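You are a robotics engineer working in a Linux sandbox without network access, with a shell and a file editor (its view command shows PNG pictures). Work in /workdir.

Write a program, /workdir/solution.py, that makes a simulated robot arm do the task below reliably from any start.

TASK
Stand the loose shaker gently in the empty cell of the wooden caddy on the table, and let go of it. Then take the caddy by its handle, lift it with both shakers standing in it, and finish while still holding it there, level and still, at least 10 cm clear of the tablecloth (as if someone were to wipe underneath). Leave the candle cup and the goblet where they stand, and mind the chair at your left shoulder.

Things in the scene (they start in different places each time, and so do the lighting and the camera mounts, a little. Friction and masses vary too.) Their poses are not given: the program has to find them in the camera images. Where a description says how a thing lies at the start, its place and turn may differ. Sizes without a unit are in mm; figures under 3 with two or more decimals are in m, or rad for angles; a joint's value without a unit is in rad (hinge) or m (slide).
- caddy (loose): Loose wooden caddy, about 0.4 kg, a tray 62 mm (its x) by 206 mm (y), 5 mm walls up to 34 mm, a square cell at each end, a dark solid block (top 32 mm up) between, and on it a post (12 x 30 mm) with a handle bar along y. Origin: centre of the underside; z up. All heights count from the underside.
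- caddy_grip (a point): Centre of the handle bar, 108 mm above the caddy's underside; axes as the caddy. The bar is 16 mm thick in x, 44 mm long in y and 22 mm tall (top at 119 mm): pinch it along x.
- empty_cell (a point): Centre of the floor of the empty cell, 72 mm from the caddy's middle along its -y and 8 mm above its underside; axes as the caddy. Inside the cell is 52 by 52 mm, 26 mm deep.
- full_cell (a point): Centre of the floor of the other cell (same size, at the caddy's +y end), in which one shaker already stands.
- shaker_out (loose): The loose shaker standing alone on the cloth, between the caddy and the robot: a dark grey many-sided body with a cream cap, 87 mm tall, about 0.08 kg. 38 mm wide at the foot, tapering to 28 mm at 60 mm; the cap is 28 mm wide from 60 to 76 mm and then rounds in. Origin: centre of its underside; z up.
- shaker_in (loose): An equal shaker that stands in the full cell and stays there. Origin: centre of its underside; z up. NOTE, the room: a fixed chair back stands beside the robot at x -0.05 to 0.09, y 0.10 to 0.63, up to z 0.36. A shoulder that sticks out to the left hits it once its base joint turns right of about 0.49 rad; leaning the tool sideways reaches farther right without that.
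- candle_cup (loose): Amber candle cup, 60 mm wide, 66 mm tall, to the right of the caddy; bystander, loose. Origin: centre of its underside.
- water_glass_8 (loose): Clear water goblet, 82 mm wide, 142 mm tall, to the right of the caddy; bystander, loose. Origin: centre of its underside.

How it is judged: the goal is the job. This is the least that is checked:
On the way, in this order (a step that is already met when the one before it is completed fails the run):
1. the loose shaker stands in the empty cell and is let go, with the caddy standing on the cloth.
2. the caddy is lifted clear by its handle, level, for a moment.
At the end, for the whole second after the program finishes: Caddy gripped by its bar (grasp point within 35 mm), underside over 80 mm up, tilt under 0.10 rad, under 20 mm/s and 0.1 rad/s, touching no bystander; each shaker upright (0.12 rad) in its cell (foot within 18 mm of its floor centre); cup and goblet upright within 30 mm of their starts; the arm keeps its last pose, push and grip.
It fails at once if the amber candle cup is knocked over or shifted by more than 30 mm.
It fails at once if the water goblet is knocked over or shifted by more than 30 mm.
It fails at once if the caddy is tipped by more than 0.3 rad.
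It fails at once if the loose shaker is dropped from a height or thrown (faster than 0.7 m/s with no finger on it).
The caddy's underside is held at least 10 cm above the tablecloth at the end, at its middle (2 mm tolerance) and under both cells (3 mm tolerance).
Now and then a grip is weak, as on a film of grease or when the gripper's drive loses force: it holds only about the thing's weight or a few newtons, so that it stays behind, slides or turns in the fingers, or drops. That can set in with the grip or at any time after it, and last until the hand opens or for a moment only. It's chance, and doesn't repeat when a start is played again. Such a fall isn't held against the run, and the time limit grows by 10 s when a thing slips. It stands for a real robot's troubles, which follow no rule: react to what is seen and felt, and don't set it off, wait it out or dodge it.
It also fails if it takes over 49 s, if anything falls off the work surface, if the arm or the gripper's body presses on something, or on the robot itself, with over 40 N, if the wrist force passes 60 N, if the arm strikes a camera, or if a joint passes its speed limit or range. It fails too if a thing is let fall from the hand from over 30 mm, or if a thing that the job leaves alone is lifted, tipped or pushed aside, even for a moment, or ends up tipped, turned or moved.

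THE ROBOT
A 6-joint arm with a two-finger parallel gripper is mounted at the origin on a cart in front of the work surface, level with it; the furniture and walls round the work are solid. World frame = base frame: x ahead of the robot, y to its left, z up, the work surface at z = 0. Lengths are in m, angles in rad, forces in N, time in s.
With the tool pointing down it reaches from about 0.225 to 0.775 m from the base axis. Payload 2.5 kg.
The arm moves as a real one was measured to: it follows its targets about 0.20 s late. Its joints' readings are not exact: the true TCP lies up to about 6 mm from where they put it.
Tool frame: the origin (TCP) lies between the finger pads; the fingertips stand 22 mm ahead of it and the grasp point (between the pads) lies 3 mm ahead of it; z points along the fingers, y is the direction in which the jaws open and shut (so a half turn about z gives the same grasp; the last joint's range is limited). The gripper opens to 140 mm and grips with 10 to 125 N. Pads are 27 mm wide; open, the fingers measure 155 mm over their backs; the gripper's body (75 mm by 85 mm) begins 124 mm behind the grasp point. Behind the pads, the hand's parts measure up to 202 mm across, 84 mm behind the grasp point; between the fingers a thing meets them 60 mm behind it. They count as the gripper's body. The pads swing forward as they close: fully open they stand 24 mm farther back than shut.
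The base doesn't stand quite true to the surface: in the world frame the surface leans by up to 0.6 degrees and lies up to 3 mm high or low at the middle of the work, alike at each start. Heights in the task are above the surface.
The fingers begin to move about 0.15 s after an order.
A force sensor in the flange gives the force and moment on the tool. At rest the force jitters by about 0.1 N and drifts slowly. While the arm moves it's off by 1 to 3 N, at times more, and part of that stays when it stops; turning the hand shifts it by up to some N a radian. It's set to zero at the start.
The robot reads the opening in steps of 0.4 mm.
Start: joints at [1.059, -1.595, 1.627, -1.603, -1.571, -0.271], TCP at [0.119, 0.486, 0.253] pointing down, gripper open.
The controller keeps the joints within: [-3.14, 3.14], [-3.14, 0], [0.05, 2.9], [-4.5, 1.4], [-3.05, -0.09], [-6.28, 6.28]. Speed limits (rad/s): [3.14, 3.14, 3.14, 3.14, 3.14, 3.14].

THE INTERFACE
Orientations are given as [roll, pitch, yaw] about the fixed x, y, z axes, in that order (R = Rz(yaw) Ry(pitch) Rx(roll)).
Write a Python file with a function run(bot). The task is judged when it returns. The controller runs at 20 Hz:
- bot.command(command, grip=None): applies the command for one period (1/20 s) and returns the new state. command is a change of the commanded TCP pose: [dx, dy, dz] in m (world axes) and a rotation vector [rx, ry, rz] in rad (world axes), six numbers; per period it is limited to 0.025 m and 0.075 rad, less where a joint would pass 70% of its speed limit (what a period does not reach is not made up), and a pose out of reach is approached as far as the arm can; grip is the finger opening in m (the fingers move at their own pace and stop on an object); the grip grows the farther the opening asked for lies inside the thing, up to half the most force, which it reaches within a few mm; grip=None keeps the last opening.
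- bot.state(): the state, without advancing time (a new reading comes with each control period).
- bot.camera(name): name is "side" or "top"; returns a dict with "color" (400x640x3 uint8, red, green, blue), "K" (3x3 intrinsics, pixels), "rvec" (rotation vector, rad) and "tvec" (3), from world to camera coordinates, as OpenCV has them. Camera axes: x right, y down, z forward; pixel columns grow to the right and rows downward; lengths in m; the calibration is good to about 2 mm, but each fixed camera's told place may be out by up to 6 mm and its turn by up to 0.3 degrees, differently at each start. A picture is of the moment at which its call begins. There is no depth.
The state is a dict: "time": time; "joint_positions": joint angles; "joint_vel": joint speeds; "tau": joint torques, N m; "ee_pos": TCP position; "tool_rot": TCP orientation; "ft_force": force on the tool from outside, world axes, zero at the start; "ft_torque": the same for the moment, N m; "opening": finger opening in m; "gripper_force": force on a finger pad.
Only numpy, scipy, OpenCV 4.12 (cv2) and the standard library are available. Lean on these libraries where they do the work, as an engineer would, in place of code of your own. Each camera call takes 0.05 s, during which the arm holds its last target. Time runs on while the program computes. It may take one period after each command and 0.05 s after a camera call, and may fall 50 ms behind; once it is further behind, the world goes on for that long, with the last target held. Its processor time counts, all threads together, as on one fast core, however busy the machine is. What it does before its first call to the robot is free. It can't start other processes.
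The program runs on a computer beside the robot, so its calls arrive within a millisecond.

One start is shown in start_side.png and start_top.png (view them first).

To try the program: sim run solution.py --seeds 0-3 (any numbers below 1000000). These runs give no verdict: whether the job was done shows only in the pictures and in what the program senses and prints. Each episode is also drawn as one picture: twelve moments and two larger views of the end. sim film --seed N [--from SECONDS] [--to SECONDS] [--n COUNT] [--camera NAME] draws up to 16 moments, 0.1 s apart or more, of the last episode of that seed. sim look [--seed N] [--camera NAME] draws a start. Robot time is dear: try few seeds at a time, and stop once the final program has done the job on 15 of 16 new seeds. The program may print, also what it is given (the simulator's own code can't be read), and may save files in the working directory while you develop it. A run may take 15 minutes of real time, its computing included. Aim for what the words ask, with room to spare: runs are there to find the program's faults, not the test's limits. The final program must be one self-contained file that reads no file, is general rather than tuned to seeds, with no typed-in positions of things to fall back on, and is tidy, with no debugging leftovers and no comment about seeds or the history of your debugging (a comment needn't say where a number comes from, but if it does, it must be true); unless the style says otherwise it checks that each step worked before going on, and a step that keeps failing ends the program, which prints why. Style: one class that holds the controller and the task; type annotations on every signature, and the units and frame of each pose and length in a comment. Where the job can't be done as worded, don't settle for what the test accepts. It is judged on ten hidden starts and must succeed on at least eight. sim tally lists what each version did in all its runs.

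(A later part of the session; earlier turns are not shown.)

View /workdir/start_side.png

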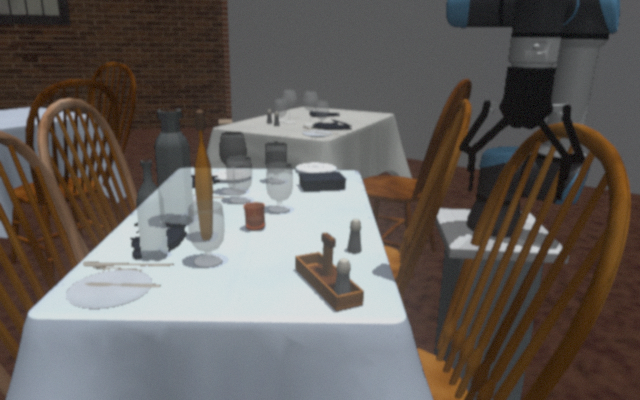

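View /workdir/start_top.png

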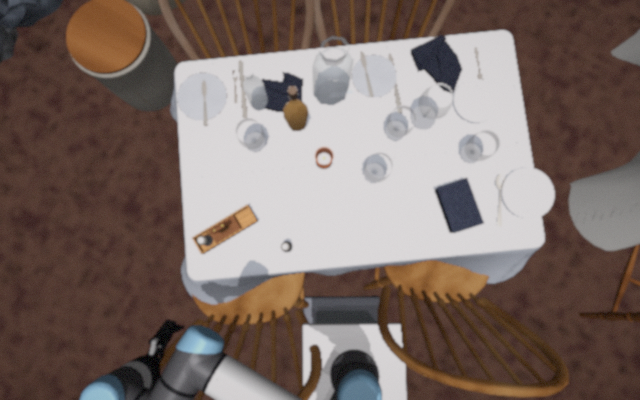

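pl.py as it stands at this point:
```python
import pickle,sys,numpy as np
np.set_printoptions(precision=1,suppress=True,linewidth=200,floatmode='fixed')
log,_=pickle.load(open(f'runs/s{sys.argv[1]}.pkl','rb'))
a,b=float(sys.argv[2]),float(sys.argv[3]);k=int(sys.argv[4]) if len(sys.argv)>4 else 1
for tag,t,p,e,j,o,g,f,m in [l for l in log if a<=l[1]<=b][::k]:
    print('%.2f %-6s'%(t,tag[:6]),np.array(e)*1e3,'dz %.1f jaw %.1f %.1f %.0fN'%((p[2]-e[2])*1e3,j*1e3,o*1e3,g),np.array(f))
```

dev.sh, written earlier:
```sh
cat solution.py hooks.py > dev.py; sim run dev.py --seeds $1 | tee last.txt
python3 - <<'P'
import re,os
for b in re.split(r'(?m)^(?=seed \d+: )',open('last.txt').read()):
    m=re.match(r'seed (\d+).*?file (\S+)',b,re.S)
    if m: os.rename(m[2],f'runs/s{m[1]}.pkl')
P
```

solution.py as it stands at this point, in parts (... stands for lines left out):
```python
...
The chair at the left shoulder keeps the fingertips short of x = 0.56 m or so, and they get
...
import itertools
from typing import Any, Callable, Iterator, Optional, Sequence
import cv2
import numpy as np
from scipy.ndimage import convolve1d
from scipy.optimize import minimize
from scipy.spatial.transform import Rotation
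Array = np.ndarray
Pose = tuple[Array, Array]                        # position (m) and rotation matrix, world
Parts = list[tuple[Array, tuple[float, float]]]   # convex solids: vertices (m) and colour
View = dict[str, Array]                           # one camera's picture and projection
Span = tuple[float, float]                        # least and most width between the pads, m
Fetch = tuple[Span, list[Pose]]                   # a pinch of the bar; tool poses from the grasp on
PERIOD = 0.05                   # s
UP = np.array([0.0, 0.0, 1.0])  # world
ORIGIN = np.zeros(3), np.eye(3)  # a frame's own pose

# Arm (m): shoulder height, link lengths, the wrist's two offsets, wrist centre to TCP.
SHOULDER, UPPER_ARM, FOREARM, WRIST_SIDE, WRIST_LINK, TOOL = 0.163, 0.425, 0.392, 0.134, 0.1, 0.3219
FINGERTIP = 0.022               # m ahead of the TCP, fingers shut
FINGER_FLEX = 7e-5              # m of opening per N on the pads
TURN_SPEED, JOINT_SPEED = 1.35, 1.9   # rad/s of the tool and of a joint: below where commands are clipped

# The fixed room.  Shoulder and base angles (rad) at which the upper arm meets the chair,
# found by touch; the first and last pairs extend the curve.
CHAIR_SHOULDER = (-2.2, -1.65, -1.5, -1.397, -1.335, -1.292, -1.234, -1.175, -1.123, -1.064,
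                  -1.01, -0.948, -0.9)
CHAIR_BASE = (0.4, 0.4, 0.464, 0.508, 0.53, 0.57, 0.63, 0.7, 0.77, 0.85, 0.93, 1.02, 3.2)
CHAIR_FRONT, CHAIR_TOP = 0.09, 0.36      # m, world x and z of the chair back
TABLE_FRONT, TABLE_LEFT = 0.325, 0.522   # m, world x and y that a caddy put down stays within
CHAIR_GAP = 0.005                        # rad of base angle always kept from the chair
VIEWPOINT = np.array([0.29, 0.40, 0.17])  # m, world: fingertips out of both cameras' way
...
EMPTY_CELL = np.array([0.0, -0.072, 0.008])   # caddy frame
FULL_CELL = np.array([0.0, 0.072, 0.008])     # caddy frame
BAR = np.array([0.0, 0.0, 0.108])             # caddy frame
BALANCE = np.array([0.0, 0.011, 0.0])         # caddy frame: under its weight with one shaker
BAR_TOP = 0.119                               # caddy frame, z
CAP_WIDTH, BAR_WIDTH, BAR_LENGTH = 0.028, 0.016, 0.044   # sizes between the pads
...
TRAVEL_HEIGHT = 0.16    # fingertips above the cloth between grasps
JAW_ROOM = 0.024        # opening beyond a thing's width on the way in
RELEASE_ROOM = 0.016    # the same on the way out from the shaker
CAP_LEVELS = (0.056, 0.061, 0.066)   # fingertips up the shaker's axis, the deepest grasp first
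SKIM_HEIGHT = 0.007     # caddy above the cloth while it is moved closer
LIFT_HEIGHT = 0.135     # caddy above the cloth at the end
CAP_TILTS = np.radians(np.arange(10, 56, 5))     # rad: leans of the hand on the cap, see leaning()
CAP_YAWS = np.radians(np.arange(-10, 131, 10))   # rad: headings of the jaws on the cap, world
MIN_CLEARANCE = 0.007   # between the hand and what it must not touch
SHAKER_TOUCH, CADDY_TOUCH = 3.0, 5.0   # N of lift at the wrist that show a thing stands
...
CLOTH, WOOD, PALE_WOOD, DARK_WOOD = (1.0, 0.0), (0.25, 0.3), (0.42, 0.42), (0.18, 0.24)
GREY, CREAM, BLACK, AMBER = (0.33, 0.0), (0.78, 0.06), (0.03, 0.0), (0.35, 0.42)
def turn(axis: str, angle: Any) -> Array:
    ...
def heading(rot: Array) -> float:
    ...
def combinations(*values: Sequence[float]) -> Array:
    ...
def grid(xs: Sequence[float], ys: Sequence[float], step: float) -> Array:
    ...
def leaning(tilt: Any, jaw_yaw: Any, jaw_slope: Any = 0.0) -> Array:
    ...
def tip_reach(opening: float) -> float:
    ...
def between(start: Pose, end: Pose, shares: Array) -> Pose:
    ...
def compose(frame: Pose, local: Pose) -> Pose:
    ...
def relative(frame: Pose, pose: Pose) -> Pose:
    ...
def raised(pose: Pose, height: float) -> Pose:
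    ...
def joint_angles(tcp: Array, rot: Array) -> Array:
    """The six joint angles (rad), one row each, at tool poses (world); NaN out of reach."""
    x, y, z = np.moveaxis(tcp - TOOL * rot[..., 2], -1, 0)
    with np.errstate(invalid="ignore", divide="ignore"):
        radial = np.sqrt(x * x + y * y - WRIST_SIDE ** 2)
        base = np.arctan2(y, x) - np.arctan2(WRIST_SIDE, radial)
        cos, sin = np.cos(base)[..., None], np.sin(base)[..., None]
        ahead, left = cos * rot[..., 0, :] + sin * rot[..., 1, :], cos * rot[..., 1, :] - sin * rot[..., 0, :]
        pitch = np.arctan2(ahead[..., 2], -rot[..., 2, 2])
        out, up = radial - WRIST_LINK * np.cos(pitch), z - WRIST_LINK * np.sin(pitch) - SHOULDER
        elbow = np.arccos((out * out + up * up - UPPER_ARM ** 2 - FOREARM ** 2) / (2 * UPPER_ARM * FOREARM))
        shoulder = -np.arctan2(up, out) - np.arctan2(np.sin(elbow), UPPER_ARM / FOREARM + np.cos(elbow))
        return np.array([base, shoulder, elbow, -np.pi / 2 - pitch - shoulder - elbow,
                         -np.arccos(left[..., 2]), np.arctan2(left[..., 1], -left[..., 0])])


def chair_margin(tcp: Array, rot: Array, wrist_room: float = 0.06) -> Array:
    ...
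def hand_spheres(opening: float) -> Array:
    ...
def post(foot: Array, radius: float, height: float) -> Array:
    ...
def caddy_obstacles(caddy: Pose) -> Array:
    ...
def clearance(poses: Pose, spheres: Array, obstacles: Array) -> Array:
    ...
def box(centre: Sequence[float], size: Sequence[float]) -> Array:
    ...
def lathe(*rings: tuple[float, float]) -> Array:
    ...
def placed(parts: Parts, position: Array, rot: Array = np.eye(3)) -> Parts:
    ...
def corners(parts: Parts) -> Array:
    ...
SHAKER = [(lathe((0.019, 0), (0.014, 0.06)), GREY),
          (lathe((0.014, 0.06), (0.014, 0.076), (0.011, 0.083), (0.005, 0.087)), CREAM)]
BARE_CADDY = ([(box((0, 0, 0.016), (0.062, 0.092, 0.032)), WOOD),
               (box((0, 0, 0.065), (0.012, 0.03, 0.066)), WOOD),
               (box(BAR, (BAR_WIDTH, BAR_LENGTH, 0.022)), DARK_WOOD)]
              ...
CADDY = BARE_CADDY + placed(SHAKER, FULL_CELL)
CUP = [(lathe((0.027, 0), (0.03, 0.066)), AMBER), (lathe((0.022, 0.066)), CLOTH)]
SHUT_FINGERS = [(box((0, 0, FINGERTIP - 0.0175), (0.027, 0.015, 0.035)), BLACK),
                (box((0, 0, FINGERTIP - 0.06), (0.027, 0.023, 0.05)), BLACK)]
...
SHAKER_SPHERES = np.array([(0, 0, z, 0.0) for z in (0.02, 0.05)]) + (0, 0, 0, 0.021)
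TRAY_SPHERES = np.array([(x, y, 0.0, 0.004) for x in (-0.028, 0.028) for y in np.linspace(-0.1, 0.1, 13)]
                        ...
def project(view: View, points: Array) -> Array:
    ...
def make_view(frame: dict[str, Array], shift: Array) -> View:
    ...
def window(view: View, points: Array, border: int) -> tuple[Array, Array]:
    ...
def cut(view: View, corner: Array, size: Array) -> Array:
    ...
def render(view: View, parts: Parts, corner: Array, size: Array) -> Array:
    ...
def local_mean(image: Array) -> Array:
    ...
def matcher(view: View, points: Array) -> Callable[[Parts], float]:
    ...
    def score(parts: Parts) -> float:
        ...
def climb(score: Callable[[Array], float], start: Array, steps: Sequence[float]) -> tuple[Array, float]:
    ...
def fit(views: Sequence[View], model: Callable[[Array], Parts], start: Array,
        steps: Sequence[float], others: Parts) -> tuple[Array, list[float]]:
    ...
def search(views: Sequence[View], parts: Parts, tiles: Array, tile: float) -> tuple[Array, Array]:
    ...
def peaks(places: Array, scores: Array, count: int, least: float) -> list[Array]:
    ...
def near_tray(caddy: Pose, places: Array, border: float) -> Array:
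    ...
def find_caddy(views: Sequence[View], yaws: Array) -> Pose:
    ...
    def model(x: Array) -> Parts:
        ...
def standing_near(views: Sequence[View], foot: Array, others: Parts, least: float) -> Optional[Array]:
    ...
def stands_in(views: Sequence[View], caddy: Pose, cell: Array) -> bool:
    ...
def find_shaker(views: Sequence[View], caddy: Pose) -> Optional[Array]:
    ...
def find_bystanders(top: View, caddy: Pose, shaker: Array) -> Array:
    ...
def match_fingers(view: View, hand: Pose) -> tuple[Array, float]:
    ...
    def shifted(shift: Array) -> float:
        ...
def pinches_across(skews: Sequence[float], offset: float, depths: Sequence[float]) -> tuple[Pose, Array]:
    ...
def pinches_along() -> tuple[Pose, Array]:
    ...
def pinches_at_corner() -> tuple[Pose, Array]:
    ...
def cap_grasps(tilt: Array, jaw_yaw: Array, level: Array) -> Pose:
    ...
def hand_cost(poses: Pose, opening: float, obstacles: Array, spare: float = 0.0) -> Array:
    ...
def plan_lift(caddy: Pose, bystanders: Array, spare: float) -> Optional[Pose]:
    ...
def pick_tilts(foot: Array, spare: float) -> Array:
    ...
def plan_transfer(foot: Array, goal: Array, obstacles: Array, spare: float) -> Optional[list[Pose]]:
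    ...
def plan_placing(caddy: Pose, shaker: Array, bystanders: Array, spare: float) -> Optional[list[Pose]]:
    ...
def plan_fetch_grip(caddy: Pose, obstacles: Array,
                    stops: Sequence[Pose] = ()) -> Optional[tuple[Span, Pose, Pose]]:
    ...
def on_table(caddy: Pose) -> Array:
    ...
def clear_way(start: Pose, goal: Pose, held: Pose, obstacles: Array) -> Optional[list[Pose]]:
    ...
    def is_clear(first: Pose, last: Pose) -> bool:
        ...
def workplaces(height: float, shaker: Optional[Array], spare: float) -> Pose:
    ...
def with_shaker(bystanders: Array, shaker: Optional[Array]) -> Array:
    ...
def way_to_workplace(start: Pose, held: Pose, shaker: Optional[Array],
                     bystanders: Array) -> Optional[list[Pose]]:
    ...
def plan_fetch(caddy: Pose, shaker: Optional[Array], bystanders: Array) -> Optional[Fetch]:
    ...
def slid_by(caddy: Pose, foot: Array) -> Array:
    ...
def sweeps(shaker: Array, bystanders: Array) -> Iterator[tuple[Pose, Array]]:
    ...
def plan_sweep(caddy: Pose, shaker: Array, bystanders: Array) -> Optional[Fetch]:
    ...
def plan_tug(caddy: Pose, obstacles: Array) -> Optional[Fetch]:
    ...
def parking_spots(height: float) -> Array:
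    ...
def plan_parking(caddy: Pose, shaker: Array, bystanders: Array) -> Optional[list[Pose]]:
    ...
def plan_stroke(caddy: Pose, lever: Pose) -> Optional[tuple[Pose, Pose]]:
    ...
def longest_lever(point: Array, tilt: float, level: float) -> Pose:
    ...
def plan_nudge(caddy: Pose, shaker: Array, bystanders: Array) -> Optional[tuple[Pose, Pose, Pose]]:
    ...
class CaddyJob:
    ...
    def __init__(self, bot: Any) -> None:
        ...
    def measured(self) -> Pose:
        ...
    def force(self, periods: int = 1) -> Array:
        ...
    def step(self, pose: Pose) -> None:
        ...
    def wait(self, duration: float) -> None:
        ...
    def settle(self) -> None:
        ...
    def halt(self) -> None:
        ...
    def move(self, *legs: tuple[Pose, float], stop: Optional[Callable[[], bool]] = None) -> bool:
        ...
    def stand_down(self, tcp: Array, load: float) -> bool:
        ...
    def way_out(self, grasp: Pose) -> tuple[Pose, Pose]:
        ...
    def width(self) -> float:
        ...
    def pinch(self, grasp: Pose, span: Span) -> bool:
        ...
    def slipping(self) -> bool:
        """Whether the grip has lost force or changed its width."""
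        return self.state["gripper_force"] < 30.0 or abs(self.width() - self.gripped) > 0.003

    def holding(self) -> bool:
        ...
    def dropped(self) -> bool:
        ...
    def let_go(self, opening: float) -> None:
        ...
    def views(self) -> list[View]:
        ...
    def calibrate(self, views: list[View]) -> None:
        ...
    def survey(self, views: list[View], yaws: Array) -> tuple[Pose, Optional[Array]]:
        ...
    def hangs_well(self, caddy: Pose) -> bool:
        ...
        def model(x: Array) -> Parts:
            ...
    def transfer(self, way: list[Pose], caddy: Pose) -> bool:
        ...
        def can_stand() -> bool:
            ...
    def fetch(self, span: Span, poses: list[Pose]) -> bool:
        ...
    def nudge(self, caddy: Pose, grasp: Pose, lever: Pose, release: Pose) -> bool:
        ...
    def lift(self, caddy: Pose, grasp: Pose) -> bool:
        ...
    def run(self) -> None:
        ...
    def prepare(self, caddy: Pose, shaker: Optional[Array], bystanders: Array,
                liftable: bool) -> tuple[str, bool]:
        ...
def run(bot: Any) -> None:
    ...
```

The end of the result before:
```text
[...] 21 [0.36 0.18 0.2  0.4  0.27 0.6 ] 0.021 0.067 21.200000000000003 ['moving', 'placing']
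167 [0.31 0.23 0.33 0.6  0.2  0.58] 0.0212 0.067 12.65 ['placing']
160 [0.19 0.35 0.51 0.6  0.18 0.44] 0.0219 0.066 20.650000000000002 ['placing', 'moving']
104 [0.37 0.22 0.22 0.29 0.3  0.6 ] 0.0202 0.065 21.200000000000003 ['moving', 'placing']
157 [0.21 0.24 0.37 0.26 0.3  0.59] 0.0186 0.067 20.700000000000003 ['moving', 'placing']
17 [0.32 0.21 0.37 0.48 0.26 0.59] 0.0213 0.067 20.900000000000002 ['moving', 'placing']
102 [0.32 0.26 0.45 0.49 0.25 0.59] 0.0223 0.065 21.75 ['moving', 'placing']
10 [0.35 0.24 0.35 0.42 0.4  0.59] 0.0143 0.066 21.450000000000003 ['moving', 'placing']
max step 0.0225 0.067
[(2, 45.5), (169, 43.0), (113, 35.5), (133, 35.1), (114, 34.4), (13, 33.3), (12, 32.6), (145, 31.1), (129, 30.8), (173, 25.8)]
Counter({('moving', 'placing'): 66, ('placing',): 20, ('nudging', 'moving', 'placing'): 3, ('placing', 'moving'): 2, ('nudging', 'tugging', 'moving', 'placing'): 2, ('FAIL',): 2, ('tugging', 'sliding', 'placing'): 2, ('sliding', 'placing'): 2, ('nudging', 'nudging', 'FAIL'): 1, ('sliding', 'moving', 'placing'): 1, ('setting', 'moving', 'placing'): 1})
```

```bash
cd /workdir && sed -i 's/np.arctan2(left\[..., 1\], -left\[..., 0\])/np.arctan2(-left[..., 0], -left[..., 1])/' solution.py && python3 - <<'P'
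import solution as S, numpy as np, pickle
from scipy.spatial.transform import Rotation as R
log,pics=pickle.load(open('/workdir/runs/s2.pkl','rb'))
print(max(abs(S.joint_angles(np.array(p[4]['ee_pos']),R.from_euler('xyz',p[4]['tool_rot']).as_matrix())-p[4]['joint_positions']).max() for p in pics))
P
awk 'length>110{print FNR": "length}' solution.py; bash dev.sh 305,154
```

```text
0.00011354327275281406
seed 305: ran (47.02 s, 1.57 s of it while the program computed)
  peaks (forces smoothed over 0.04 s; joint_speed as a share of its limit): {'wrist_N': 9.4, 'joint_speed': 0.57}
  printed:
    2.00 calibrate ([array([ 0.5729, -1.0208]), array([-2.8239,  0.5396])], array([0.4281, 0.366 , 0.1775]))
        fit [0.4619 0.29  ] [696. 282.]
    2.00 survey (array([0.5928, 0.3879, 0.0036]), 0.645, array([0.4619, 0.29  , 0.0036]))
    file runs/r9576190.pkl
    4.83 pinch (True, array([28., 28.]), 'got 28.2 62N', 'z', array([ 0.26, -0.22, -0.94]), 'F', array([-0.1,  0.8,  5.4]))
        tracked [0.5608 0.4207 0.0041] 0.647
        tracked [0.5515 0.4305 0.0047] 0.639
    14.18 stand_down (True, 'dz -2.4')
        fit [0.3755 0.1917] [668. 265.]
    16.02 survey (array([0.5515, 0.4298, 0.0039]), 0.631, array([0.3755, 0.1917, 0.0039]))
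    19.18 pinch (True, array([44., 48.]), 'got 48.1 61N', 'z', array([ 0.57,  0.01, -0.82]), 'F', array([-0.1,  2.1,  2.9]))
    22.82 stand_down (True, 'dz 4.0')
        fit [0.3758 0.1911] [665. 270.]
    24.77 survey (array([0.4312, 0.4163, 0.0037]), 0.666, array([0.3758, 0.1911, 0.0037]))
    27.59 pinch (True, array([28., 28.]), 'got 27.8 62N', 'z', array([ 0.27, -0.32, -0.91]), 'F', array([-0.5,  0.6,  4.7]))
    31.69 stand_down (True, 'dz 4.6')
        fit [0.475  0.3583] [443. 299.]
        fit [0.3845 0.473 ] [614. 301.]
    33.44 survey (array([0.4313, 0.4158, 0.004 ]), 0.662, None)
    36.16 pinch (True, array([16., 16.]), 'got 18.6 62N', 'z', array([ 0.12, -0.15, -0.98]), 'F', array([1.3, 2.5, 2.5]))
    38.81 stand_down (True, 'dz -4.0')
    Lifting the caddy failed; looking again.
        fit [0.4744 0.3572] [437. 301.]
        fit [0.3823 0.4713] [609. 303.]
    40.61 survey (array([0.4296, 0.4149, 0.0042]), 0.674, None)
    43.42 pinch (True, array([16., 16.]), 'got 18.6 61N', 'z', array([ 0.12, -0.15, -0.98]), 'F', array([-0. ,  1.2,  3.1]))
        fit [-0.0009  0.012 ] [2909.]
        fit [-0.0005  0.0152] [2899.]
    45.57 hangs_well (True, np.float64(6.77))
    Done: the caddy is held up with both shakers in it.
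    45.72 end
seed 154: ran (36.99 s, 0.89 s of it while the program computed)
  peaks (forces smoothed over 0.04 s; joint_speed as a share of its limit): {'wrist_N': 7.18, 'joint_speed': 0.53}
  printed:
    2.00 calibrate ([array([3.2985, 0.1335]), array([-1.0911,  3.2096])], array([0.4281, 0.356 , 0.1775]))
        fit [0.4185 0.1389] [582. 274.]
    2.00 survey (array([0.5184, 0.4095, 0.0043]), 0.009, array([0.4185, 0.1389, 0.0043]))
    file runs/r10261074.pkl
    4.48 pinch (True, array([44., 44.]), 'got 45.0 63N', 'z', array([ 0.41,  0.  , -0.91]), 'F', array([0.7, 1.4, 5.1]))
    Moving the caddy closer failed; looking again.
        fit [0.4185 0.1381] [595. 277.]
    6.78 survey (array([0.5187, 0.4076, 0.0036]), 0.017, array([0.4185, 0.1381, 0.0036]))
    9.40 pinch (True, array([44., 44.]), 'got 45.0 63N', 'z', array([ 0.41,  0.01, -0.91]), 'F', array([0.1, 1.4, 5.6]))
    13.50 stand_down (True, 'dz -1.2')
        fit [0.4189 0.138 ] [385. 281.]
    15.15 survey (array([0.4149, 0.3738, 0.0039]), 0.125, array([0.4189, 0.138 , 0.0039]))
    17.99 pinch (True, array([28., 28.]), 'got 27.8 62N', 'z', array([ 0.37, -0.44, -0.82]), 'F', array([0.7, 0. , 4.9]))
    22.14 stand_down (True, 'dz 2.1')
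        fit [0.4229 0.3023] [176. 327.]
        fit [0.407  0.4433] [663. 308.]
    23.99 survey (array([0.4151, 0.3738, 0.0038]), 0.123, None)
    27.04 pinch (True, array([16., 16.]), 'got 18.6 62N', 'z', array([ 0.02, -0.19, -0.98]), 'F', array([ 0. , -0.1,  3.5]))
    28.14 stand_down (True, 'dz -4.0')
    Lifting the caddy failed; looking again.
        fit [0.4245 0.3025] [176. 329.]
        fit [0.4085 0.4432] [668. 299.]
    30.29 survey (array([0.4167, 0.3738, 0.0037]), 0.128, None)
    33.39 pinch (True, array([16., 16.]), 'got 18.6 61N', 'z', array([ 0.02, -0.19, -0.98]), 'F', array([-1.5, -0.3,  3.9]))
        fit [-0.0027  0.0215] [2719.]
        fit [-0.0024  0.0194] [2712.]
    35.54 hangs_well (True, np.float64(6.83))
    Done: the caddy is held up with both shakers in it.
    35.69 end
seed 154 drawn, picture: /workdir/pics/film_75_154.png
seed 305 drawn, picture: /workdir/pics/film_75_305.png
2 run
```

```bash
cd /workdir && python3 pl.py 154 3.2 5.4; echo; python3 pl.py 154 26.8 28.4 2; echo; python3 pl.py 305 36.0 39.1 2; sim tally | tail -4
```

```text
3.23 pinch  [494.0 408.7 170.6] dz -18.3 jaw 68.0 68.1 0N [1.2 2.6 0.9]
3.28 pinch  [495.6 408.9 166.0] dz -18.3 jaw 68.0 68.1 0N [1.8 1.2 0.9]
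3.33 pinch  [497.3 409.1 161.3] dz -18.2 jaw 68.0 68.1 0N [2.4 1.6 1.3]
3.38 pinch  [499.2 409.2 156.7] dz -18.1 jaw 68.0 68.1 0N [2.6 1.5 1.7]
3.43 pinch  [501.1 409.3 152.1] dz -17.6 jaw 68.0 68.1 0N [2.0 1.3 1.5]
3.48 pinch  [503.1 409.4 147.5] dz -16.1 jaw 68.0 68.1 0N [2.1 1.0 1.5]
3.53 pinch  [504.9 409.4 143.1] dz -13.2 jaw 68.0 68.1 0N [2.1 1.7 0.5]
3.58 pinch  [506.5 409.4 139.2] dz -9.8 jaw 68.0 68.1 0N [2.4 2.2 0.4]
3.63 pinch  [507.9 409.4 136.0] dz -6.6 jaw 64.0 68.1 0N [2.0 1.8 0.9]
3.68 pinch  [508.9 409.4 133.7] dz -4.3 jaw 61.7 68.1 0N [2.1 1.9 0.6]
3.73 pinch  [509.6 409.3 132.1] dz -2.7 jaw 59.3 68.1 0N [1.6 1.7 1.1]
3.78 pinch  [510.0 409.3 131.0] dz -1.6 jaw 57.0 64.1 0N [1.9 1.8 0.5]
3.83 pinch  [510.3 409.4 130.4] dz -1.0 jaw 54.7 61.7 0N [2.0 1.4 0.4]
3.88 pinch  [510.5 409.4 130.0] dz -0.6 jaw 52.3 59.3 0N [1.7 2.0 0.8]
3.93 pinch  [510.6 409.4 129.8] dz -0.4 jaw 50.0 56.9 0N [1.4 1.7 0.7]
3.98 pinch  [510.7 409.4 129.6] dz -0.2 jaw 48.0 54.9 0N [1.6 1.0 0.7]
4.03 pinch  [510.8 409.4 129.6] dz -0.1 jaw 46.5 52.5 0N [1.1 1.6 0.9]
4.08 pinch  [510.8 409.4 129.5] dz -0.1 jaw 45.0 50.1 0N [1.6 1.7 0.9]
4.13 pinch  [510.8 409.4 129.5] dz -0.0 jaw 43.5 48.2 0N [1.7 1.4 0.5]
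4.18 pinch  [510.8 409.4 129.4] dz -0.0 jaw 42.0 46.6 0N [1.5 1.6 0.9]
4.23 pinch  [510.8 409.5 129.5] dz -0.1 jaw 34.0 45.0 1N [1.5 2.8 1.3]
4.28 pinch  [510.9 409.6 129.6] dz -0.2 jaw 34.0 43.8 6N [1.5 2.5 1.8]
4.33 pinch  [510.9 409.6 129.8] dz -0.3 jaw 34.0 43.0 22N [0.4 1.8 3.2]
4.38 pinch  [511.1 409.6 130.1] dz -0.6 jaw 34.0 40.6 63N [0.2 1.5 5.5]
4.43 pinch  [511.0 409.6 130.1] dz -0.6 jaw 34.0 40.6 63N [0.3 1.3 5.8]
4.48 pinch  [511.0 409.6 130.1] dz -0.6 jaw 34.0 40.6 63N [0.7 1.4 5.1]
4.53        [511.1 409.6 130.1] dz -0.5 jaw 34.0 40.6 63N [0.9 1.5 5.2]
4.58        [511.0 409.6 129.9] dz 0.2 jaw 34.0 42.6 27N [1.8 1.5 1.2]
4.63        [511.0 409.6 129.8] dz 1.1 jaw 34.0 42.6 23N [2.6 2.2 1.1]
4.68        [510.9 409.5 129.9] dz 2.3 jaw 34.0 42.6 22N [ 2.3  2.2 -0.2]
4.73        [510.7 409.4 130.0] dz 3.6 jaw 34.0 42.6 22N [ 2.0  1.9 -1.4]
4.78        [510.7 409.4 130.6] dz 4.2 jaw 34.0 42.6 22N [ 2.6  2.4 -1.0]
4.83        [510.7 409.4 131.5] dz 4.3 jaw 34.0 42.6 22N [ 2.2  2.6 -1.4]
4.88        [510.7 409.4 132.5] dz 3.8 jaw 34.0 42.6 21N [ 3.0  2.2 -0.8]
4.93        [510.7 409.4 133.5] dz 2.9 jaw 34.0 42.6 21N [ 2.8  2.4 -1.1]
4.98        [510.7 409.4 134.4] dz 2.0 jaw 34.0 42.6 20N [ 2.3  1.7 -1.3]
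5.03        [510.7 409.4 135.0] dz 1.4 jaw 34.0 42.6 20N [ 2.4  1.9 -0.8]
5.08        [510.7 409.4 135.4] dz 1.0 jaw 34.0 42.6 20N [ 2.6  2.0 -0.8]
5.13        [510.8 409.4 135.7] dz 0.7 jaw 34.0 42.6 19N [ 2.3  1.9 -1.1]
5.18        [510.7 409.4 135.9] dz 0.5 jaw 42.6 42.6 19N [ 2.3  1.7 -0.8]
5.23        [510.8 409.4 136.0] dz 0.4 jaw 44.6 42.6 19N [ 2.5  2.3 -0.7]
5.28        [510.7 409.4 136.1] dz 0.3 jaw 46.6 42.6 19N [ 2.4  2.0 -0.9]
5.33        [510.7 409.4 136.1] dz 0.3 jaw 49.6 42.6 21N [ 2.0  1.7 -0.9]
5.38        [510.7 409.4 136.1] dz 0.3 jaw 68.0 44.6 0N [2.2 1.3 0.7]

26.84 pinch  [415.2 372.7 105.9] dz -0.0 jaw 6.0 15.9 9N [ 0.2 -0.1  2.0]
26.94 pinch  [415.3 372.7 106.1] dz -0.2 jaw 6.0 14.3 61N [-0.8 -0.3  3.6]
27.04 pinch  [415.4 372.7 106.1] dz -0.2 jaw 6.0 14.3 62N [ 0.0 -0.1  3.5]
27.14        [415.3 372.7 106.0] dz 0.6 jaw 6.0 15.5 15N [ 0.3 -0.2  0.5]
27.24 stand_ [415.3 372.7 106.0] dz -0.1 jaw 6.0 15.9 11N [-0.0  0.1 -0.2]
27.34 stand_ [415.3 372.7 106.0] dz -0.1 jaw 6.0 15.9 10N [-0.2 -0.3  0.8]
27.44 stand_ [415.3 372.7 106.0] dz -0.1 jaw 6.0 15.9 10N [-0.2 -0.3  1.3]
27.54 stand_ [415.4 372.7 106.0] dz -0.5 jaw 6.0 15.9 10N [-0.5 -0.3  1.6]
27.64 stand_ [415.4 372.7 105.9] dz -1.0 jaw 6.0 15.9 10N [-0.4 -0.3  1.7]
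27.74 stand_ [415.4 372.7 105.5] dz -1.4 jaw 6.0 15.9 10N [-0.6  0.1  1.7]
27.84 stand_ [415.4 372.7 104.8] dz -1.5 jaw 6.0 15.9 11N [-0.6  0.1  2.5]
27.94 stand_ [415.4 372.7 104.2] dz -1.5 jaw 6.0 15.9 11N [-0.2 -0.8  1.8]
28.04 stand_ [415.3 372.7 103.4] dz -1.4 jaw 6.0 15.9 11N [-0.2 -0.4  2.3]
28.14 stand_ [415.3 372.7 102.8] dz -0.9 jaw 6.0 15.9 10N [ 0.8 -0.0  2.0]
28.24        [415.3 372.7 102.3] dz -0.5 jaw 17.9 15.9 10N [ 0.6 -0.0  1.7]
28.34        [415.3 372.8 102.2] dz -0.3 jaw 22.9 15.9 9N [-0.8  0.0  2.9]

36.01 pinch  [432.2 415.1 106.3] dz -0.2 jaw 6.0 15.1 31N [1.5 2.1 1.2]
36.11 pinch  [432.2 415.2 106.4] dz -0.3 jaw 6.0 14.3 61N [1.0 1.9 2.7]
36.21        [432.3 415.2 106.4] dz -0.2 jaw 6.0 14.3 62N [1.4 2.2 2.2]
36.31        [432.2 415.1 106.4] dz 1.5 jaw 6.0 15.1 35N [ 2.1  2.1 -0.2]
36.41        [432.0 415.0 106.8] dz 4.0 jaw 6.0 15.1 34N [ 1.5  1.3 -2.6]
36.51        [432.0 414.9 108.6] dz 7.6 jaw 6.0 15.1 32N [ 1.5  1.2 -1.6]
36.61        [431.9 414.9 112.1] dz 14.6 jaw 6.0 15.1 29N [ 2.3  1.1 -2.1]
36.71 stand_ [432.2 415.0 117.4] dz -5.2 jaw 6.0 15.1 25N [0.7 0.1 0.4]
36.81 stand_ [432.1 415.0 115.9] dz -3.8 jaw 6.0 14.7 32N [-0.5  0.0  4.1]
36.91 stand_ [432.1 415.0 114.0] dz -1.8 jaw 6.0 14.7 34N [0.1 0.9 4.0]
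37.01 stand_ [432.1 414.9 113.1] dz -1.0 jaw 6.0 14.7 35N [-0.5  0.8  4.7]
37.11 stand_ [432.1 415.0 112.7] dz -0.6 jaw 6.0 14.7 36N [-0.5  0.8  4.2]
37.21 stand_ [432.1 415.0 112.6] dz -0.5 jaw 6.0 14.7 36N [-0.4  0.7  4.5]
37.31 stand_ [432.1 414.9 112.5] dz -0.5 jaw 6.0 14.7 36N [-0.5  0.5  4.2]
37.41 stand_ [432.1 415.0 112.5] dz -0.4 jaw 6.0 14.7 36N [-0.4  0.8  4.4]
37.51 stand_ [432.1 415.0 112.4] dz -0.8 jaw 6.0 14.7 36N [-0.7  0.7  4.4]
37.61 stand_ [432.1 415.0 112.2] dz -1.4 jaw 6.0 14.7 36N [-0.5  0.4  4.3]
37.71 stand_ [432.1 415.0 111.7] dz -1.7 jaw 6.0 14.7 37N [-0.6  0.3  4.8]
37.81 stand_ [432.1 415.0 111.1] dz -1.9 jaw 6.0 14.7 37N [-0.6  0.3  5.1]
37.91 stand_ [432.1 415.0 110.3] dz -1.9 jaw 6.0 15.1 34N [-0.8  0.4  4.4]
38.01 stand_ [432.1 415.0 109.5] dz -1.9 jaw 6.0 15.1 34N [-0.2 -0.1  4.6]
38.11 stand_ [432.1 415.0 108.8] dz -1.9 jaw 6.0 15.1 34N [-0.3  0.4  4.2]
38.21 stand_ [432.1 415.0 108.0] dz -1.9 jaw 6.0 15.1 34N [-0.9  0.5  4.0]
38.31 stand_ [432.2 415.0 107.2] dz -1.9 jaw 6.0 15.1 34N [-0.5  0.1  4.4]
38.41 stand_ [432.2 415.0 106.4] dz -1.9 jaw 6.0 15.1 34N [-0.1 -0.2  4.0]
38.51 stand_ [432.1 415.0 105.6] dz -1.9 jaw 6.0 15.1 34N [-0.7  0.1  4.3]
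38.61 stand_ [432.1 415.0 104.8] dz -1.9 jaw 6.0 15.1 34N [-1.0  0.5  4.4]
38.71 stand_ [432.2 415.0 104.0] dz -1.7 jaw 6.0 15.1 34N [-0.5  0.1  4.5]
38.81 stand_ [432.1 415.0 103.2] dz -1.2 jaw 6.0 15.1 34N [-0.2  0.6  4.2]
38.91        [432.2 415.0 102.8] dz -0.7 jaw 17.1 15.1 34N [-0.3  0.5  4.5]
39.01        [432.2 415.0 102.6] dz -0.5 jaw 22.1 15.1 30N [-0.6  0.1  4.7]
version 16, dev.py: 4 runs, on seeds 2,114,133,202; peak wrist force 10 N, highest fall 0 mm, largest shift of a thing to be left alone 0 mm
version 17, solution.py: 10 runs, on seeds 300-309; peak wrist force 9 N, highest fall 0 mm, largest shift of a thing to be left alone 0 mm
version 18, dev.py: 2 runs, on seeds 154,305; peak wrist force 9 N, highest fall 0 mm, largest shift of a thing to be left alone 0 mm
The program as it stands hasn't run.
```

```bash
cd /workdir && python3 - <<'P'
import pickle,glob,numpy as np
n=0;mins=[]
for f in sorted(glob.glob('runs/s*.pkl')):
    try: log,_=pickle.load(open(f,'rb'))
    except Exception as e: continue
    o=[];i=1
    while i<len(log):
        if log[i-1][0]=='pinch' and log[i][0]!='pinch':
            j=i; jaw=log[i-1][4]
            while j<len(log) and log[j][4]==jaw: j+=1
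            F=[r[6] for r in log[i-1:j]]; o.append('%.0f@%.0f'%(min(F),(jaw+.01)*1e3)); mins.append(min(F)); i=j
        i+=1
    print(f[5:-4],*o)
print(len(mins),np.sort(np.round(mins))[:25])
P
```

```text
s0 63@26 61@42 24@14 61@14
s1 61@14 62@26 61@14
s11 61@44 62@28 61@16
s113 25@28 62@28 62@44 61@28
s114 59@28 36@44 61@28 61@16
s12 61@16 59@44 62@28 61@16
s13 57@16 61@44 62@28 61@16
s133 61@28 61@44 62@28 61@16
s135 15@44 61@44 61@16 62@28 61@16
s141 61@47 62@26 61@14
s151 61@44 62@28 61@16
s154 19@44 62@44 62@28 10@16 61@16
s163 62@14 61@26 61@14
s18 58@47 61@26 61@14
s2 62@28 61@44 62@28 61@16
s200 61@16 62@28 61@16
s201 61@16 62@28 61@16
s202 3@28 62@28 61@16 62@28 61@16
s203 62@28 60@16 62@28 61@16
s204 8@28 25@16 61@16
s205
s206 61@16 62@28 61@16
s207 62@28 61@16
s208 61@16 62@28 61@16
s209
s305 62@28 58@44 62@28 25@16 61@16
s8 62@26 61@14
89 [ 3.  8. 10. 15. 19. 24. 25. 25. 25. 36. 57. 58. 58. 59. 59. 60. 61. 61.
 61. 61. 61. 61. 61. 61. 61.]
```

```bash
cd /workdir && python3 - <<'P'
s=open('solution.py').read()
def rep(a,b):
    global s
    assert s.count(a)==1,(s.count(a),a)
    s=s.replace(a,b)
rep('self.state["gripper_force"] < 30.0','self.state["gripper_force"] < FIRM_GRIP')
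rep('''FINGER_FLEX = 7e-5              # m of opening per N on the pads
''','''FINGER_FLEX = 7e-5              # m of opening per N on the pads
FIRM_GRIP = 48.0                # N on a pad, below which a grip counts as weak; a sound one has about 60
''')
open('solution.py','w').write(s)
P
sed -n 1,78p solution.py; sim run solution.py --seeds 400-403
```

```text
"""Stand the loose shaker in the caddy, then lift the caddy by its handle.

The chair at the left shoulder keeps the fingertips short of x = 0.56 m or so, and they get
that far only with the hand leaning.  Every grasp is therefore picked from a family of leaning
ones, and what stands too far off is first brought closer, by these steps as needed:
  fetch   carry the caddy by its handle, just above the cloth, to a place within reach;
  tug     pull a caddy that is too far off for a sound pinch by the corner of its handle;
  nudge   push a caddy that the fingers don't reach at all with the held shaker;
  sweep   slide a shaker that is out of reach closer with the side of the carried caddy;
  park    set the shaker aside if it stands in the caddy's way.
The caddy and the shaker are found afresh in the pictures after every step.

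Units: m, rad, s, N, unless a name or comment says otherwise.  Frames:
  world   the base frame as the joint readings give it; the cameras are matched to it;
  tool    origin at the TCP, z along the fingers, y along the jaws' travel;
  caddy   origin under its middle, y towards the full cell, z up;
  shaker  origin under its foot, z towards the cap.
"""
import itertools
from typing import Any, Callable, Iterator, Optional, Sequence

import cv2
import numpy as np
from scipy.ndimage import convolve1d
from scipy.optimize import minimize
from scipy.spatial.transform import Rotation

Array = np.ndarray
Pose = tuple[Array, Array]                        # position (m) and rotation matrix, world
Parts = list[tuple[Array, tuple[float, float]]]   # convex solids: vertices (m) and colour
View = dict[str, Array]                           # one camera's picture and projection
Span = tuple[float, float]                        # least and most width between the pads, m
Fetch = tuple[Span, list[Pose]]                   # a pinch of the bar; tool poses from the grasp on

PERIOD = 0.05                   # s
UP = np.array([0.0, 0.0, 1.0])  # world
ORIGIN = np.zeros(3), np.eye(3)  # a frame's own pose

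# Arm (m): shoulder height, link lengths, the wrist's two offsets, wrist centre to TCP.
SHOULDER, UPPER_ARM, FOREARM, WRIST_SIDE, WRIST_LINK, TOOL = 0.163, 0.425, 0.392, 0.134, 0.1, 0.3219
FINGERTIP = 0.022               # m ahead of the TCP, fingers shut
FINGER_FLEX = 7e-5              # m of opening per N on the pads
FIRM_GRIP = 48.0                # N on a pad, below which a grip counts as weak; a sound one has about 60
TURN_SPEED, JOINT_SPEED = 1.35, 1.9   # rad/s of the tool and of a joint: below where commands are clipped

# The fixed room.  Shoulder and base angles (rad) at which the upper arm meets the chair,
# found by touch; the first and last pairs extend the curve.
CHAIR_SHOULDER = (-2.2, -1.65, -1.5, -1.397, -1.335, -1.292, -1.234, -1.175, -1.123, -1.064,
                  -1.01, -0.948, -0.9)
CHAIR_BASE = (0.4, 0.4, 0.464, 0.508, 0.53, 0.57, 0.63, 0.7, 0.77, 0.85, 0.93, 1.02, 3.2)
CHAIR_FRONT, CHAIR_TOP = 0.09, 0.36      # m, world x and z of the chair back
TABLE_FRONT, TABLE_LEFT = 0.325, 0.522   # m, world x and y that a caddy put down stays within
CHAIR_GAP = 0.005                        # rad of base angle always kept from the chair
VIEWPOINT = np.array([0.29, 0.40, 0.17])  # m, world: fingertips out of both cameras' way

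# The things (m).
EMPTY_CELL = np.array([0.0, -0.072, 0.008])   # caddy frame
FULL_CELL = np.array([0.0, 0.072, 0.008])     # caddy frame
BAR = np.array([0.0, 0.0, 0.108])             # caddy frame
BALANCE = np.array([0.0, 0.011, 0.0])         # caddy frame: under its weight with one shaker
BAR_TOP = 0.119                               # caddy frame, z
CAP_WIDTH, BAR_WIDTH, BAR_LENGTH = 0.028, 0.016, 0.044   # sizes between the pads

# The motions (m, unless said otherwise).
TRAVEL_HEIGHT = 0.16    # fingertips above the cloth between grasps
JAW_ROOM = 0.024        # opening beyond a thing's width on the way in
RELEASE_ROOM = 0.016    # the same on the way out from the shaker
CAP_LEVELS = (0.056, 0.061, 0.066)   # fingertips up the shaker's axis, the deepest grasp first
SKIM_HEIGHT = 0.007     # caddy above the cloth while it is moved closer
LIFT_HEIGHT = 0.135     # caddy above the cloth at the end
CAP_TILTS = np.radians(np.arange(10, 56, 5))     # rad: leans of the hand on the cap, see leaning()
CAP_YAWS = np.radians(np.arange(-10, 131, 10))   # rad: headings of the jaws on the cap, world
MIN_CLEARANCE = 0.007   # between the hand and what it must not touch
SHAKER_TOUCH, CADDY_TOUCH = 3.0, 5.0   # N of lift at the wrist that show a thing stands

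# Colours as (brightness, red minus blue), both as shares of the cloth's brightness.
CLOTH, WOOD, PALE_WOOD, DARK_WOOD = (1.0, 0.0), (0.25, 0.3), (0.42, 0.42), (0.18, 0.24)
GREY, CREAM, BLACK, AMBER = (0.33, 0.0), (0.78, 0.06), (0.03, 0.0), (0.35, 0.42)
seed 400: ran (27.13 s, 0.58 s of it while the program computed)
  peaks (forces smoothed over 0.04 s; joint_speed as a share of its limit): {'wrist_N': 5.77, 'joint_speed': 0.53}
  printed:
    Done: the caddy is held up with both shakers in it.
seed 401: ran (23.96 s, 0.51 s of it while the program computed)
  peaks (forces smoothed over 0.04 s; joint_speed as a share of its limit): {'wrist_N': 8.23, 'joint_speed': 0.5}
  printed:
    Done: the caddy is held up with both shakers in it.
seed 402: ran (16.62 s, 0.28 s of it while the program computed)
  peaks (forces smoothed over 0.04 s; joint_speed as a share of its limit): {'wrist_N': 6.63, 'joint_speed': 0.52}
  printed:
    Done: the caddy is held up with both shakers in it.
seed 403: ran (35.38 s, 0.88 s of it while the program computed)
  peaks (forces smoothed over 0.04 s; joint_speed as a share of its limit): {'wrist_N': 7.06, 'joint_speed': 0.53}
  printed:
    Lifting the caddy failed; looking again.
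    Lifting the caddy failed; looking again.
    Done: the caddy is held up with both shakers in it.
seed 400 drawn, picture: /workdir/pics/film_79_400.png
seed 401 drawn, picture: /workdir/pics/film_79_401.png
seed 402 drawn, picture: /workdir/pics/film_79_402.png
seed 403 drawn, picture: /workdir/pics/film_79_403.png
4 run
```

View /workdir/pics/film_79_403.png

```bash
cd /workdir && sim film --seed 403 --from 19 --to 31 --n 16 --camera side
```

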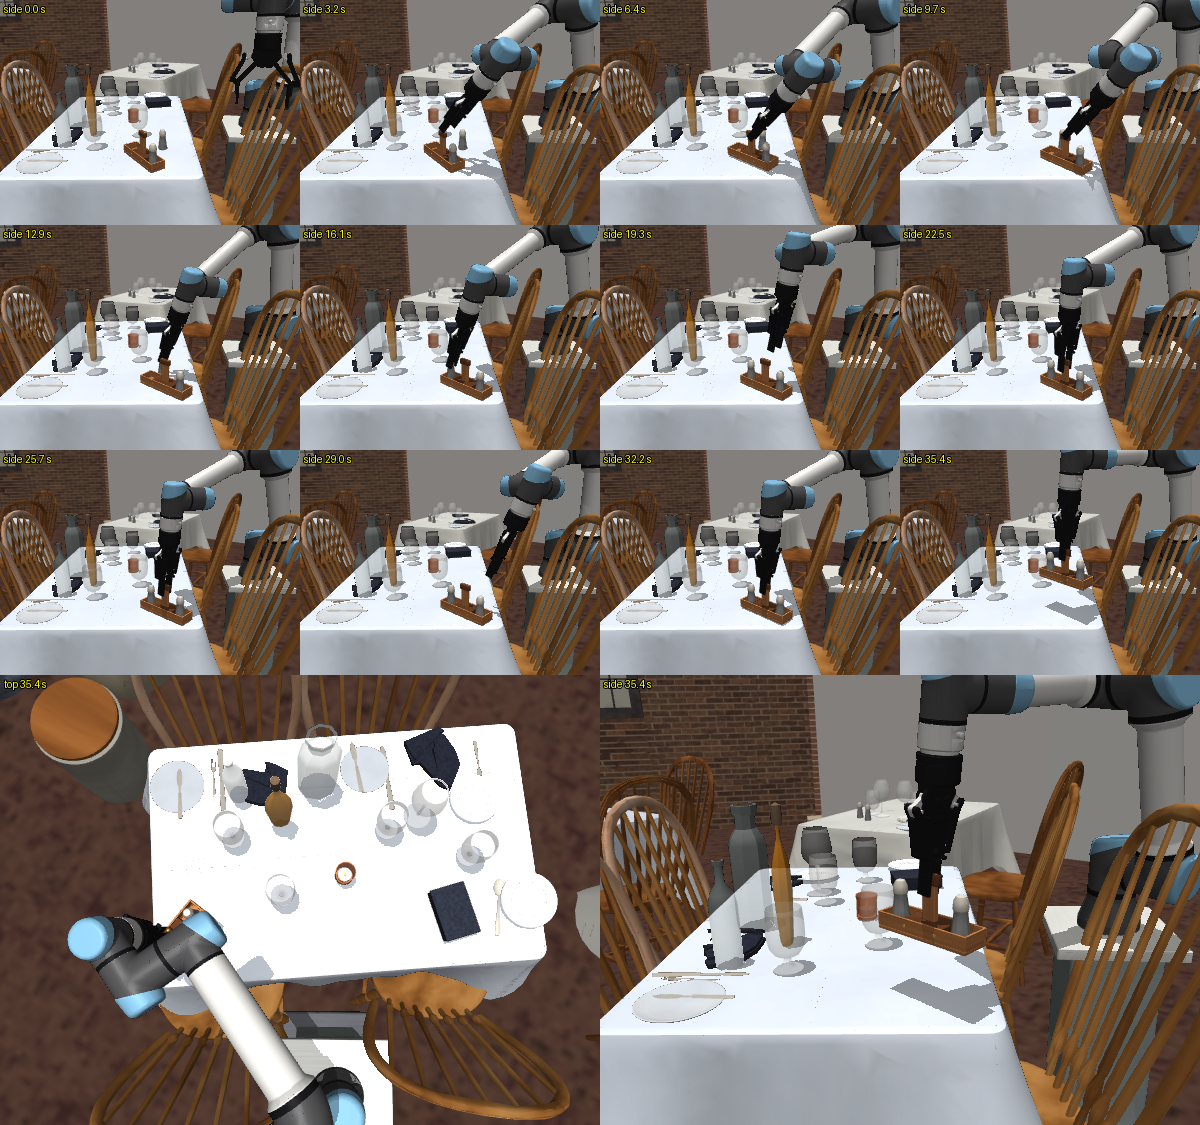

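```text
picture: /workdir/pics/part_3_403.png
```

View /workdir/pics/part_3_403.png

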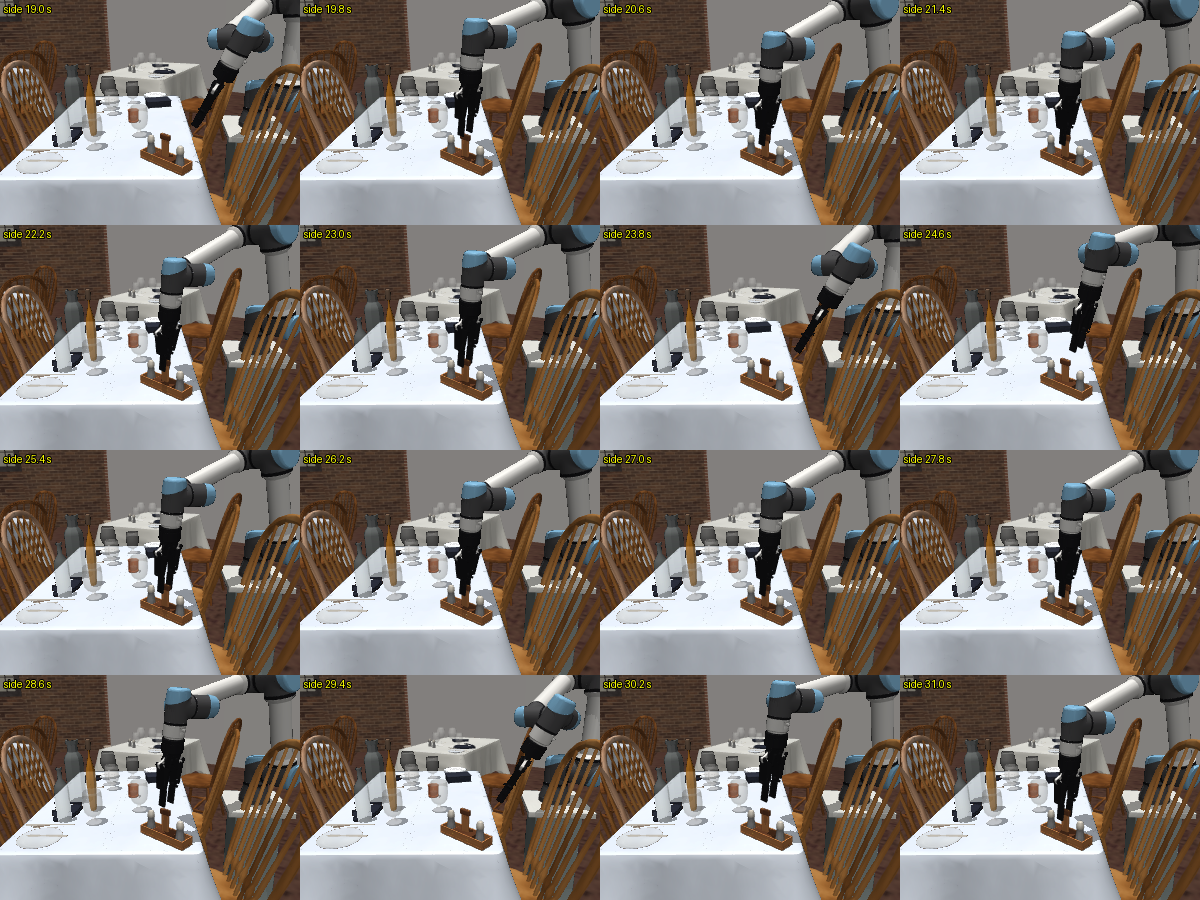

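```bash
cd /workdir && sim run solution.py --seeds 404-409
```

```text
seed 404: ran (27.13 s, 0.58 s of it while the program computed)
  peaks (forces smoothed over 0.04 s; joint_speed as a share of its limit): {'wrist_N': 6.27, 'joint_speed': 0.53}
  printed:
    Done: the caddy is held up with both shakers in it.
seed 405: ran (16.75 s, 0.8 s of it while the program computed)
  peaks (forces smoothed over 0.04 s; joint_speed as a share of its limit): {'wrist_N': 5.49, 'joint_speed': 0.49}
  printed:
    Done: the caddy is held up with both shakers in it.
seed 406: ran (16.83 s, 0.58 s of it while the program computed)
  peaks (forces smoothed over 0.04 s; joint_speed as a share of its limit): {'wrist_N': 5.98, 'joint_speed': 0.52}
  printed:
    Done: the caddy is held up with both shakers in it.
seed 407: ran (26.87 s, 0.62 s of it while the program computed)
  peaks (forces smoothed over 0.04 s; joint_speed as a share of its limit): {'wrist_N': 8.57, 'joint_speed': 0.54}
  printed:
    Done: the caddy is held up with both shakers in it.
seed 408: ran (25.01 s, 0.76 s of it while the program computed)
  peaks (forces smoothed over 0.04 s; joint_speed as a share of its limit): {'wrist_N': 7.17, 'joint_speed': 0.53}
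  printed:
    Done: the caddy is held up with both shakers in it.
seed 409: ran (24.55 s, 0.8 s of it while the program computed)
  peaks (forces smoothed over 0.04 s; joint_speed as a share of its limit): {'wrist_N': 6.5, 'joint_speed': 0.52}
  printed:
    Done: the caddy is held up with both shakers in it.
seed 404 drawn, picture: /workdir/pics/film_85_404.png
seed 405 drawn, picture: /workdir/pics/film_85_405.png
seed 406 drawn, picture: /workdir/pics/film_85_406.png
seed 407 drawn, picture: /workdir/pics/film_85_407.png
seed 408 drawn, picture: /workdir/pics/film_85_408.png
seed 409 drawn, picture: /workdir/pics/film_85_409.png
6 run
```

```bash
cd /workdir && sim run solution.py --seeds 410-415; sim tally | tail -3
```

```text
seed 410: ran (24.37 s, 0.57 s of it while the program computed)
  peaks (forces smoothed over 0.04 s; joint_speed as a share of its limit): {'wrist_N': 7.04, 'joint_speed': 0.51}
  printed:
    Done: the caddy is held up with both shakers in it.
seed 411: ran (18.37 s, 0.42 s of it while the program computed)
  peaks (forces smoothed over 0.04 s; joint_speed as a share of its limit): {'wrist_N': 6.57, 'joint_speed': 0.52}
  printed:
    Done: the caddy is held up with both shakers in it.
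seed 412: ran (16.94 s, 0.39 s of it while the program computed)
  peaks (forces smoothed over 0.04 s; joint_speed as a share of its limit): {'wrist_N': 6.38, 'joint_speed': 0.52}
  printed:
    Done: the caddy is held up with both shakers in it.
seed 413: ran (25.32 s, 0.72 s of it while the program computed)
  peaks (forces smoothed over 0.04 s; joint_speed as a share of its limit): {'wrist_N': 7.43, 'joint_speed': 0.57}
  printed:
    Done: the caddy is held up with both shakers in it.
seed 414: ran (23.77 s, 0.62 s of it while the program computed)
  peaks (forces smoothed over 0.04 s; joint_speed as a share of its limit): {'wrist_N': 6.47, 'joint_speed': 0.51}
  printed:
    Done: the caddy is held up with both shakers in it.
seed 415: ran (23.87 s, 0.62 s of it while the program computed)
  peaks (forces smoothed over 0.04 s; joint_speed as a share of its limit): {'wrist_N': 6.41, 'joint_speed': 0.52}
  printed:
    Done: the caddy is held up with both shakers in it.
seed 410 drawn, picture: /workdir/pics/film_91_410.png
seed 411 drawn, picture: /workdir/pics/film_91_411.png
seed 412 drawn, picture: /workdir/pics/film_91_412.png
seed 413 drawn, picture: /workdir/pics/film_91_413.png
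seed 414 drawn, picture: /workdir/pics/film_91_414.png
seed 415 drawn, picture: /workdir/pics/film_91_415.png
6 run
version 17, solution.py: 10 runs, on seeds 300-309; peak wrist force 9 N, highest fall 0 mm, largest shift of a thing to be left alone 0 mm
version 18, dev.py: 2 runs, on seeds 154,305; peak wrist force 9 N, highest fall 0 mm, largest shift of a thing to be left alone 0 mm
version 19, solution.py as it stands: 16 runs, on seeds 400-415; peak wrist force 9 N, highest fall 0 mm, largest shift of a thing to be left alone 0 mm
```

```bash
cd /workdir && python3 - <<'P'
import cv2,glob,numpy as np
T=[]
for s in range(400,416):
    im=cv2.imread(glob.glob(f'pics/film_*_{s}.png')[0])[790:1070,790:1090].copy()
    cv2.putText(im,str(s),(5,270),0,.7,(0,0,255),2); T.append(im)
cv2.imwrite('ends.png',np.vstack([np.hstack(T[i:i+4]) for i in range(0,16,4)]))
P
grep -n -i -E "seed|debug|todo|open\(|pickle" solution.py; wc -l solution.py
```

View /workdir/ends.png

```text
1122 solution.py
```

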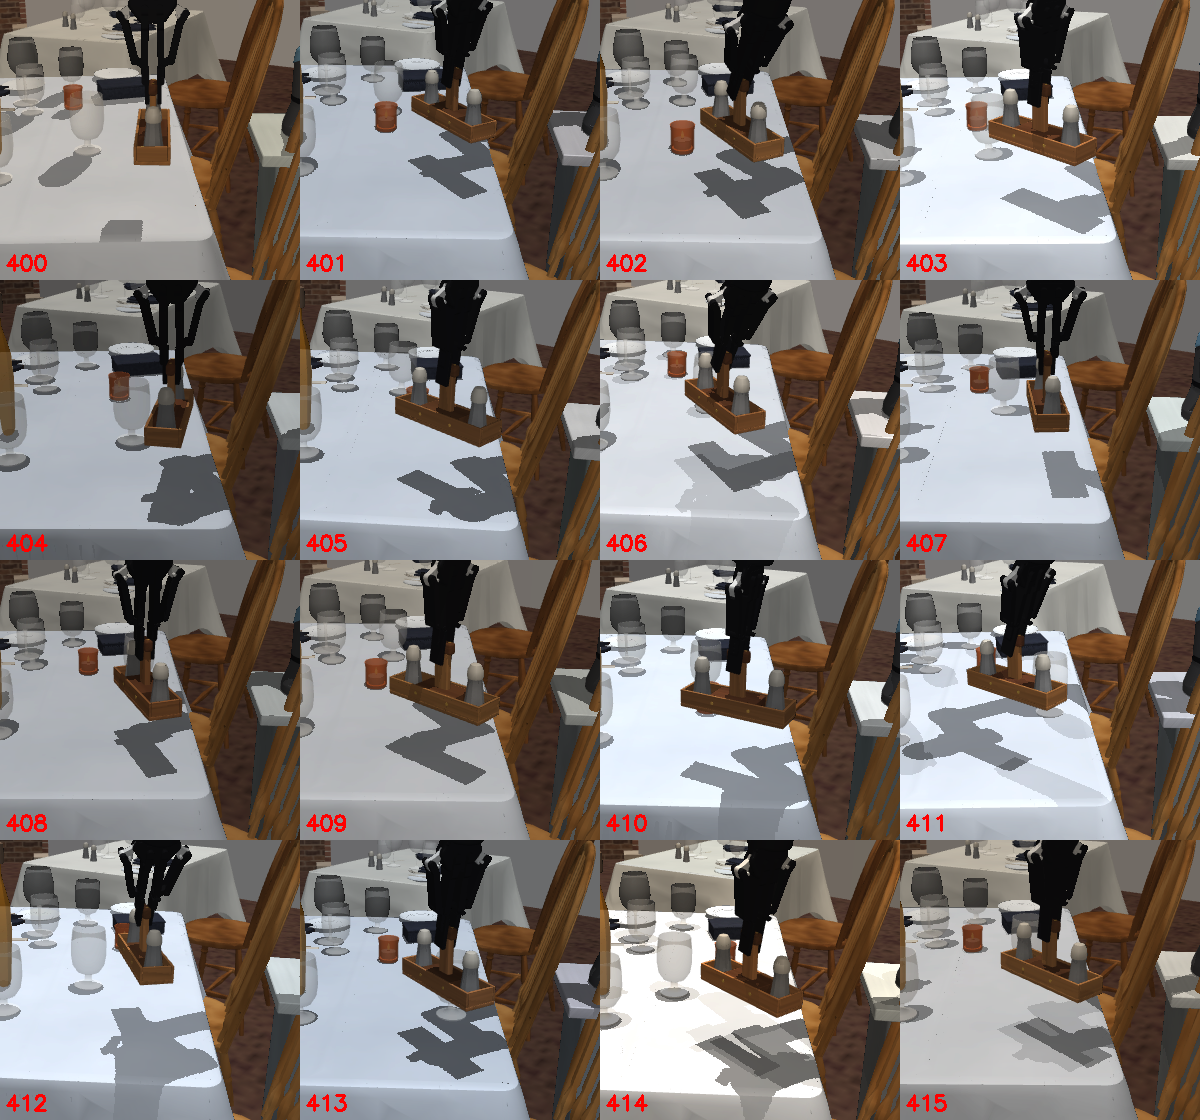

